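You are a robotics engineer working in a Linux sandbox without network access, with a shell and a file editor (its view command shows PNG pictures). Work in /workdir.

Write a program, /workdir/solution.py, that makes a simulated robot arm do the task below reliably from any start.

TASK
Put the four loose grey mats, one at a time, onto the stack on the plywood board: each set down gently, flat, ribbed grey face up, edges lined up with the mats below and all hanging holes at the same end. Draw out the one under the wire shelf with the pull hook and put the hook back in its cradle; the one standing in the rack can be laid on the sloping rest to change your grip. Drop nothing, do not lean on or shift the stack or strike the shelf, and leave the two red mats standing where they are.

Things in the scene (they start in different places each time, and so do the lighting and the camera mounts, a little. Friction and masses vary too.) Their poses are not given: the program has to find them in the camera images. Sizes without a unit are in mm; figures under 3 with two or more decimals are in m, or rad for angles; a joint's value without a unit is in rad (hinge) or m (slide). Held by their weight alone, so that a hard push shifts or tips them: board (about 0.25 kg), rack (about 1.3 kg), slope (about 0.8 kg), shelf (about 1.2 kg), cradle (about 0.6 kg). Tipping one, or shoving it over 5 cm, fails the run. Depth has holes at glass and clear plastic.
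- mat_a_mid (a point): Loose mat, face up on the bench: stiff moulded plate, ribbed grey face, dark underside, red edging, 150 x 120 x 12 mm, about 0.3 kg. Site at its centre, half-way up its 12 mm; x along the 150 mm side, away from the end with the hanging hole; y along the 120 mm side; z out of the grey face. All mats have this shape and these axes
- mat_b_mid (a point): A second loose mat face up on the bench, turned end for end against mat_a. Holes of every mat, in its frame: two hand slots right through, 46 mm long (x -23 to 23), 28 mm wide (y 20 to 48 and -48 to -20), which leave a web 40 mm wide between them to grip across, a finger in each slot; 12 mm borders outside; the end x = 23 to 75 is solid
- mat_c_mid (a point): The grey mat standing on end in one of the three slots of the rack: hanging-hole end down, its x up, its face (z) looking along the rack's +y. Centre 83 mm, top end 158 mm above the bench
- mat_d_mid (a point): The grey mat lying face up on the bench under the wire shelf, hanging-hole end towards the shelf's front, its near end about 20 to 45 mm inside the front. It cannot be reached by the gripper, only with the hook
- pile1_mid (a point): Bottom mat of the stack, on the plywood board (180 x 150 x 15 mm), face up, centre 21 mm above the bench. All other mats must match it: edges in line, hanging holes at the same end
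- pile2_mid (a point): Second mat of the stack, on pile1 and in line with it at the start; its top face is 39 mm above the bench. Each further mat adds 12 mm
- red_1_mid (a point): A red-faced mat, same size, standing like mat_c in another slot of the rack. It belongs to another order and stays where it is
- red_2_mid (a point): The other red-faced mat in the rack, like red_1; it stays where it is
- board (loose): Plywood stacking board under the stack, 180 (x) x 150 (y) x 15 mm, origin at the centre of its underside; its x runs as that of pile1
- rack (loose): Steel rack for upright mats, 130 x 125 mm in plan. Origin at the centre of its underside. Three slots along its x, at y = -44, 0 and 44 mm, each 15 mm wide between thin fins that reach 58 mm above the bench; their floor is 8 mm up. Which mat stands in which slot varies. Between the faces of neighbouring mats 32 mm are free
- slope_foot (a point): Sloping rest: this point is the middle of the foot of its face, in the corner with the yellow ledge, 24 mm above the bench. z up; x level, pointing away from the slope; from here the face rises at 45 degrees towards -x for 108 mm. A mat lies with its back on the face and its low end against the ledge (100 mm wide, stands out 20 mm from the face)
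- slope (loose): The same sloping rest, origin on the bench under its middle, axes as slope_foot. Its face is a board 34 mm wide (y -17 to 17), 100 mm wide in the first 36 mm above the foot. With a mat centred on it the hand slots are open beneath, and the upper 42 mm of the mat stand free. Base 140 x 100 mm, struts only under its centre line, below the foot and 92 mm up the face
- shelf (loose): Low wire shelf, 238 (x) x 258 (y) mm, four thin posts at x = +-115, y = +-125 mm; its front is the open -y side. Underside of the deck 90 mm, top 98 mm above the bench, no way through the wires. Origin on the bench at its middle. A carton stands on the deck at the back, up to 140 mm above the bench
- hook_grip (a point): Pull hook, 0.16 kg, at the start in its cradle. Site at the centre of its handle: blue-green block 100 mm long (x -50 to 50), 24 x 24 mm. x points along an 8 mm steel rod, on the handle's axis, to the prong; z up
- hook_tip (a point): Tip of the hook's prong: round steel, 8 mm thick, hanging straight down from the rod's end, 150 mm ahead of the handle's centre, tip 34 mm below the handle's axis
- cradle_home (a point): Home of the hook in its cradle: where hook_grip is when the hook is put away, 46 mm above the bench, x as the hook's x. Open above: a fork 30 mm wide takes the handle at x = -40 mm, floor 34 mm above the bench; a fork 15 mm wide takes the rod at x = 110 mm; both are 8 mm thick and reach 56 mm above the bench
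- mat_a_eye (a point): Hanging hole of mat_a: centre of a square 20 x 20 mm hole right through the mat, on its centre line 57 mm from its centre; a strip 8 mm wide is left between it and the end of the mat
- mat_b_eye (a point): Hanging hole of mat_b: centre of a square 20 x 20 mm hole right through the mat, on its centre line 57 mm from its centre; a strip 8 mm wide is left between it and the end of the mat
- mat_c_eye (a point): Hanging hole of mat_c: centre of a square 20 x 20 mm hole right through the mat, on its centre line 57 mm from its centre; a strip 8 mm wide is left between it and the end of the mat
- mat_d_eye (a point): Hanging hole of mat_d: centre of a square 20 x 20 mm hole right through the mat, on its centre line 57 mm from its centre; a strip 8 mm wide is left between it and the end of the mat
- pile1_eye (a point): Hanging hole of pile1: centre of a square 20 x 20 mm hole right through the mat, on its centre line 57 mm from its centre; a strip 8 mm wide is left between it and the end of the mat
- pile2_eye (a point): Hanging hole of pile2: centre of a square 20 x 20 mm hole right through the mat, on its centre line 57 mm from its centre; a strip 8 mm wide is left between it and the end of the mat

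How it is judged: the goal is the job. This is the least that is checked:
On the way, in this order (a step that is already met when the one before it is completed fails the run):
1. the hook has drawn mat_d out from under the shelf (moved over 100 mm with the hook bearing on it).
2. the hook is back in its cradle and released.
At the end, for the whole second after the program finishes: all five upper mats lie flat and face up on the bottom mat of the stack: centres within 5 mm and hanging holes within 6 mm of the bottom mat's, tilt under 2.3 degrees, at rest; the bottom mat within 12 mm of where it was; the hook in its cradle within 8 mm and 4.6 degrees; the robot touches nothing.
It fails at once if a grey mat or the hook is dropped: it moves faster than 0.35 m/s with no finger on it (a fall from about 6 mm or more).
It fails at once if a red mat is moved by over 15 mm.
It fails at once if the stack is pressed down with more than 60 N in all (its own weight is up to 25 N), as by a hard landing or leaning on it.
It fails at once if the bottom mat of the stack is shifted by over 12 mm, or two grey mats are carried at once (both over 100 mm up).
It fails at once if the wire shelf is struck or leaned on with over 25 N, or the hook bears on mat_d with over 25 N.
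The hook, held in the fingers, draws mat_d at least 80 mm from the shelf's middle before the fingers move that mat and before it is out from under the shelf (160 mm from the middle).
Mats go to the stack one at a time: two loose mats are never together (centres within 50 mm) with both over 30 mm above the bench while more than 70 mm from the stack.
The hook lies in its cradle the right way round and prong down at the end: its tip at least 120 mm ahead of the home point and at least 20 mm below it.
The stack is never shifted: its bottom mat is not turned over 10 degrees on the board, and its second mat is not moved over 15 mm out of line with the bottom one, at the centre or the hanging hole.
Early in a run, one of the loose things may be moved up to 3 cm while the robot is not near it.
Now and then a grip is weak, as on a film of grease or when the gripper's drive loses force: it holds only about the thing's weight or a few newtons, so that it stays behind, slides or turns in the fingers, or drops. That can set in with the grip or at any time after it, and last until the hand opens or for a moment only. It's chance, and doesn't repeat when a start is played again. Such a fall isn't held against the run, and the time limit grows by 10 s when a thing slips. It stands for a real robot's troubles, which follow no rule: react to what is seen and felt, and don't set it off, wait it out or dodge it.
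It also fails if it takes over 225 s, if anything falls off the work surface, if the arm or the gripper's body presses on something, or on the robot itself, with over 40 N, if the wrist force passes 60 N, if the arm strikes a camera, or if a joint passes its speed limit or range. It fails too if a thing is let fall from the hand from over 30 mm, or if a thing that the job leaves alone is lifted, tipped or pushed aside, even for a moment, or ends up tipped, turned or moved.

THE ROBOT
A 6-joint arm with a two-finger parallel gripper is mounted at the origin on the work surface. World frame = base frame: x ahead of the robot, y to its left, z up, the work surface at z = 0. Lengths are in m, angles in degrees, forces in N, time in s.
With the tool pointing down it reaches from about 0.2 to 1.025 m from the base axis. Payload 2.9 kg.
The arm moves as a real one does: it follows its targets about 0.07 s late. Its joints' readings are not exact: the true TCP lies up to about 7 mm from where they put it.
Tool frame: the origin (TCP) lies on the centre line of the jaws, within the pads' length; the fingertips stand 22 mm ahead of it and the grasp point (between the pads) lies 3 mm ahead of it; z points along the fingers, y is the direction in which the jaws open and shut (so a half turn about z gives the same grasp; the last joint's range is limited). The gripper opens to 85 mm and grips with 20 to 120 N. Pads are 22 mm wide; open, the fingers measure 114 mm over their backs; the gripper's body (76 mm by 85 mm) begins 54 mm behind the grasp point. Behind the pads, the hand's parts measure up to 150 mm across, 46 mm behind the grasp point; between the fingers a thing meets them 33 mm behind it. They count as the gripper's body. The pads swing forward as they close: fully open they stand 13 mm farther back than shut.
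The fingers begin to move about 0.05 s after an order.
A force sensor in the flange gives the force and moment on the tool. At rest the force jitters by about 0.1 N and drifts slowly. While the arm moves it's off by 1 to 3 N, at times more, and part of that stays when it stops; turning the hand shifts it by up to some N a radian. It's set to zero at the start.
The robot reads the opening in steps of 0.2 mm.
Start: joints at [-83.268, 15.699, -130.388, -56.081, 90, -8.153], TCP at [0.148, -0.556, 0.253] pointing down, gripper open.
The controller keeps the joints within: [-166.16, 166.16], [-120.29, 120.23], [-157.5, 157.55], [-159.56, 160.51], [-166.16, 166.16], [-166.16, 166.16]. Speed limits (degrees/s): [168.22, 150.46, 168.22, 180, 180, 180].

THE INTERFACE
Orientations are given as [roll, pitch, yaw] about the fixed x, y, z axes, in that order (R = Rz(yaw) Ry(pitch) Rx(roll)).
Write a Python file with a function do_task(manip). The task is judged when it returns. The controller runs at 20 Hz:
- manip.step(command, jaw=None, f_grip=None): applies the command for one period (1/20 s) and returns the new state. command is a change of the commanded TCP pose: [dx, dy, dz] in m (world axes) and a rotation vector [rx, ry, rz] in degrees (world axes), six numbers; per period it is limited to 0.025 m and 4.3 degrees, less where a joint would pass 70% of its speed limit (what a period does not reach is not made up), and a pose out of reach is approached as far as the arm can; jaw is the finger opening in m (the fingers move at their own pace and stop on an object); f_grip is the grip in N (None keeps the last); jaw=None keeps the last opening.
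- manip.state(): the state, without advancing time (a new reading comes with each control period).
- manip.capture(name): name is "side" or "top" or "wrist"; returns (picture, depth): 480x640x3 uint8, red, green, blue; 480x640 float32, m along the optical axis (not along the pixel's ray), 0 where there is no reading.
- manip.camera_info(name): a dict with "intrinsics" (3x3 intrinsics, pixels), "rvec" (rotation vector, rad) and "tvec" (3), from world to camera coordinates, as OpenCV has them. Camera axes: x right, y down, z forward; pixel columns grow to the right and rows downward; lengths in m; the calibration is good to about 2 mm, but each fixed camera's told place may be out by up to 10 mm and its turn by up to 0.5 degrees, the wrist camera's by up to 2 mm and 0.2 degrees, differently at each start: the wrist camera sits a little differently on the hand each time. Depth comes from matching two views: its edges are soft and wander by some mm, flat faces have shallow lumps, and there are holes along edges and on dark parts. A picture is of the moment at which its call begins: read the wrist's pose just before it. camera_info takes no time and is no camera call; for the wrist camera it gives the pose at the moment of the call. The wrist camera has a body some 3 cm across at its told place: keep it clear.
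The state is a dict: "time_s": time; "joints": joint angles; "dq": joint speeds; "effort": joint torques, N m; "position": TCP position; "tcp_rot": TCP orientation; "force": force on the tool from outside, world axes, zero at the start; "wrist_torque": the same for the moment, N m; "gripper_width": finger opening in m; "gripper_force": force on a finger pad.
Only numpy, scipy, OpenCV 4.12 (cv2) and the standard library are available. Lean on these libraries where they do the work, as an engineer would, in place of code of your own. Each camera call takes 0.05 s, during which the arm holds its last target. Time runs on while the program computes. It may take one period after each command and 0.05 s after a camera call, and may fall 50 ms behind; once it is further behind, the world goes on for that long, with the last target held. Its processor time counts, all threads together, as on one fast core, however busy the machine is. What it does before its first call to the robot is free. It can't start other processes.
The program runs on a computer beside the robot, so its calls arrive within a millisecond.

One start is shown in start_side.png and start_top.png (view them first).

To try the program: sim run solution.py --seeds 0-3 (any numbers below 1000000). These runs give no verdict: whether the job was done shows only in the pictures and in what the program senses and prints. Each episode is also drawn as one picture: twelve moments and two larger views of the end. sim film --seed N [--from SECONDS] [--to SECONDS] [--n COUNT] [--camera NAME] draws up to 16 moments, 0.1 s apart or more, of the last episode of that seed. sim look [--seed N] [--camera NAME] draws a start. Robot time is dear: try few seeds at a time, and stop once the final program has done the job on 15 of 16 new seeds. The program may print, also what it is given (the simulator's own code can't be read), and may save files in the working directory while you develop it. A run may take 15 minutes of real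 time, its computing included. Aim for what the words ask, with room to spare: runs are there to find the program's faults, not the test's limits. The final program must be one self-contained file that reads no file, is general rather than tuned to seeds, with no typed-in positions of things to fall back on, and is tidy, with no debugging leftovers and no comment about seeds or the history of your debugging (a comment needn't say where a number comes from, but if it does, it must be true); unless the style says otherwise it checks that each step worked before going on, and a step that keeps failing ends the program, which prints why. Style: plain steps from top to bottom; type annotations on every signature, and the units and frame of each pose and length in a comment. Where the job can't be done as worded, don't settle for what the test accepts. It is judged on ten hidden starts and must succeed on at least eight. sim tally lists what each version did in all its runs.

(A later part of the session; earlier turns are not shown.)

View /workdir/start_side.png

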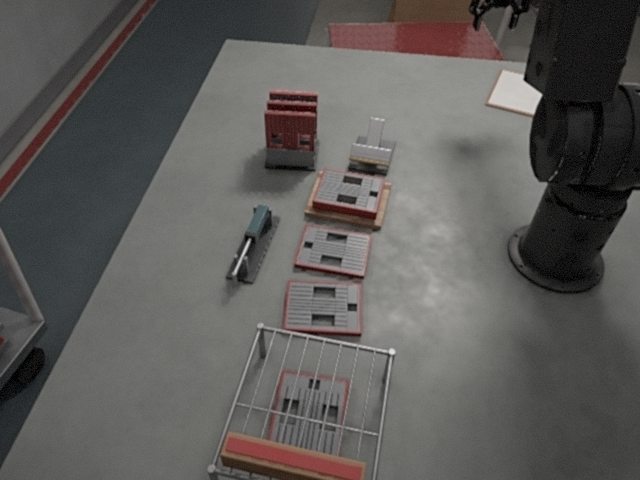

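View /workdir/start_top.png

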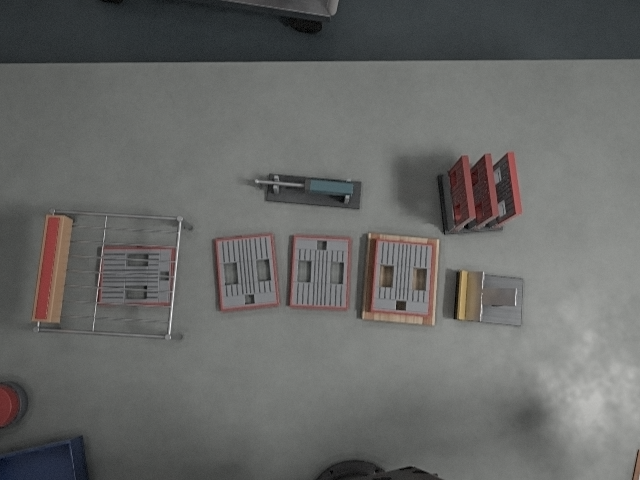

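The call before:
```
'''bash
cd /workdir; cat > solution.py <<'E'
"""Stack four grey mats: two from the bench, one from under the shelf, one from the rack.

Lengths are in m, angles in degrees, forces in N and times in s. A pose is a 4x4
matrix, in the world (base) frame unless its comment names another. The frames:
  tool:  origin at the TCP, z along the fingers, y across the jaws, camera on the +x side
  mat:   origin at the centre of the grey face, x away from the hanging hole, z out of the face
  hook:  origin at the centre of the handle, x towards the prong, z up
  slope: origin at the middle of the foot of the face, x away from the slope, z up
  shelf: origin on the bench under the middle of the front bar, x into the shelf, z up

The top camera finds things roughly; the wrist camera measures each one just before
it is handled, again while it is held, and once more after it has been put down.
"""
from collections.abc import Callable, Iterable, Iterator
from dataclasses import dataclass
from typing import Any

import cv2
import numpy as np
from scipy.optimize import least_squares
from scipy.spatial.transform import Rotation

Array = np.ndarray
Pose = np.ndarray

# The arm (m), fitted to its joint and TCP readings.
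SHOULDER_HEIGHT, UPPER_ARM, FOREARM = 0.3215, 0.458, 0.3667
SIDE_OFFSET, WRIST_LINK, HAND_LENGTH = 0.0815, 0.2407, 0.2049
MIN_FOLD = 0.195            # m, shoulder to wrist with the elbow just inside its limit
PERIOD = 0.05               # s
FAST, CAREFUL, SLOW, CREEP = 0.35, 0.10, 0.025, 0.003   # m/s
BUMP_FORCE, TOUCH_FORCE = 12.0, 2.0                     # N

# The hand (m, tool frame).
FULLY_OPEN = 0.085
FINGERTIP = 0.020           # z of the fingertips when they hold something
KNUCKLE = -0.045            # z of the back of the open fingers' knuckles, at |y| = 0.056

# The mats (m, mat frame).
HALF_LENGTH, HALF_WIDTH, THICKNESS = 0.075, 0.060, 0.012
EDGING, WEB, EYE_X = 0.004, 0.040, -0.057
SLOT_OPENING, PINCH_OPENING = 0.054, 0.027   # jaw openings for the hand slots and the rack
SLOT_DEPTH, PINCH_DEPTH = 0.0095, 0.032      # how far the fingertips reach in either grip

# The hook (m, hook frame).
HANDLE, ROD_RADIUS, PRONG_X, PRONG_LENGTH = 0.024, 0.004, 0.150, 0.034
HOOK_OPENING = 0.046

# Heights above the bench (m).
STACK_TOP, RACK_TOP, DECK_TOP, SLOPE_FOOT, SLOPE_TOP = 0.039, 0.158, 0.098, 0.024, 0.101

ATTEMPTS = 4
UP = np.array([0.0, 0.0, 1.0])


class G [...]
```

```text
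0 the top camera sees 1 stacks and 2 lying mats, not 1 and 3
1 7.66 [ 0.     -1.9353  0.0184] stack (463.0 -93.0 36.7 | 0.00 0.00 9.00) mats (457.0 213.0 9.9 | 0.00 0.00 177.00) (481.0 63.0 9.8 | 0.00 0.00 6.00) d (499.0 453.0 11.8 | 0.00 0.00 93.00) 
    hook (658.1 44.3 43.7 | 0.00 -0.62 81.90) slope (445.0 -246.0 24.0 | 0.00 0.00 80.00) rack (619.4 -249.9 154.8 | 0.00 0.00 -0.70)
    regrasp [ -26.   68. -141. -135.   67.] view [ -16.   43. -149. -109.   81.] lay [ -57.   30. -117.  -20.  -57.] park [0.466 0.183]
2 8.55 [ 0.     -0.286   0.2251] stack (457.0 -114.0 37.1 | 0.00 0.00 -6.00) mats (478.0 54.0 9.5 | 0.00 0.00 -177.00) (469.0 210.0 9.9 | 0.00 0.00 3.00) d (505.0 462.0 12.5 | 0.00 0.00 96.00) 
    hook (661.6 39.0 44.8 | 0.00 -1.48 80.50) slope (445.0 -252.0 24.0 | 0.00 0.00 90.00) rack (628.5 -274.4 155.4 | 0.00 0.00 5.90)
    regrasp [ -28.   75. -138. -148.   53.] view [ -18.   56. -151. -135.   65.] lay [ -55.   32. -110.  -12.  -64.] park [0.487 0.129]
3 8.47 [ 0.     -0.4477 -0.6427] stack (448.0 -114.0 36.8 | 0.00 0.00 3.00) mats (487.0 213.0 9.5 | 0.00 0.00 -177.00) (466.0 57.0 10.1 | 0.00 0.00 3.00) d (511.0 456.0 12.9 | 0.00 0.00 93.00) 
    hook (676.1 70.3 43.4 | -0.00 -3.80 102.62) slope (448.0 -276.0 24.0 | 0.00 0.00 90.00) rack (627.6 -283.3 155.8 | 0.00 0.00 -3.40)
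    regrasp [ -30.   74. -136. -147.   50.] view [ -21.   57. -149. -136.   62.] lay [ -56.   34. -106.  -10.  -64.] park [0.484 0.183]
4 the top camera sees 1 stacks and 2 lying mats, not 1 and 3
5 the top camera sees 1 stacks and 2 lying mats, not 1 and 3
6 7.72 [ 0.      0.1053 -1.0018] stack (463.0 -105.0 36.6 | 0.00 0.00 -3.00) mats (439.0 63.0 9.9 | 0.00 0.00 174.00) (484.0 216.0 10.2 | 0.00 0.00 12.00) d (499.0 459.0 11.9 | 0.00 0.00 99.00) 
    hook (642.5 26.7 44.5 | 0.00 -0.07 89.61) slope (427.0 -252.0 24.0 | 0.00 0.00 90.00) rack (624.5 -255.8 155.3 | 0.00 0.00 -4.50)
    regrasp [ -29.   77. -140. -153.   52.] view [ -19.   59. -154. -141.   64.] lay [ -56.   31. -111.  -13.  -65.] park [0.451 0.135]
7 the top camera sees 1 stacks and 2 lying mats, not 1 and 3
8 7.75 [ 0.     -1.3721 -0.0611] stack (457.0 -99.0 36.6 | 0.00 0.00 6.00) mats (490.0 207.0 10.0 | 0.00 0.00 -6.00) (457.0 51.0 9.7 | 0.00 0.00 -177.00) d (511.0 462.0 12.6 | 0.00 0.00 93.00) 
    hook (659.6 56.4 43.3 | 0.00 1.03 85.61) slope (427.0 -282.0 24.0 | 0.00 0.00 90.00) rack (632.3 -259.4 156.0 | 0.00 0.00 -2.60)
    regrasp [ -32.   76. -137. -152.   48.] view [ -23.   60. -152. -143.   60.] lay [ -58.   33. -107.  -10.  -66.] park [0.457 0.144]
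9 7.62 [ 0.      0.2894 -0.3232] stack (493.0 -108.0 36.1 | 0.00 0.00 6.00) mats (478.0 57.0 10.7 | 0.00 0.00 6.00) (508.0 216.0 9.9 | 0.00 0.00 -177.00) d (532.0 453.0 12.4 | 0.00 0.00 93.00) 
    hook (680.6 30.5 45.6 | 0.00 -0.43 92.54) slope (448.0 -267.0 24.0 | 0.00 0.00 90.00) rack (639.6 -267.6 155.5 | 0.00 0.00 5.80)
    regrasp [ -29.   74. -137. -147.   51.] view [ -20.   57. -150. -135.   63.] lay [ -55.   33. -107.  -11.  -64.] park [0.499 0.18 ]
10 the top camera sees 1 stacks and 2 lying mats, not 1 and 3
11 the top camera sees 1 stacks and 2 lying mats, not 1 and 3
12 the top camera sees 1 stacks and 2 lying mats, not 1 and 3
13 the top camera sees 1 stacks and 1 lying mats, not 1 and 3
14 the top camera sees 1 stacks and 2 lying mats, not 1 and 3
15 the top camera sees 1 stacks and 0 lying mats, not 1 and 3
Traceback (most recent call last):
  File "/workdir/t1.py", line 13, in <module>
    sc=survey(look_from_top(Robot(M(pickle.load(open('d/s_0.pkl','rb'))['top']))))
  File "/workdir/solution.py", line 748, in survey
    raise GiveUp(f"the top camera sees {len(stacks)} stacks and {len(mats)} lying mats, not 1 and 3")
solution.GiveUp: the top camera sees 1 stacks and 2 lying mats, not 1 and 3
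```

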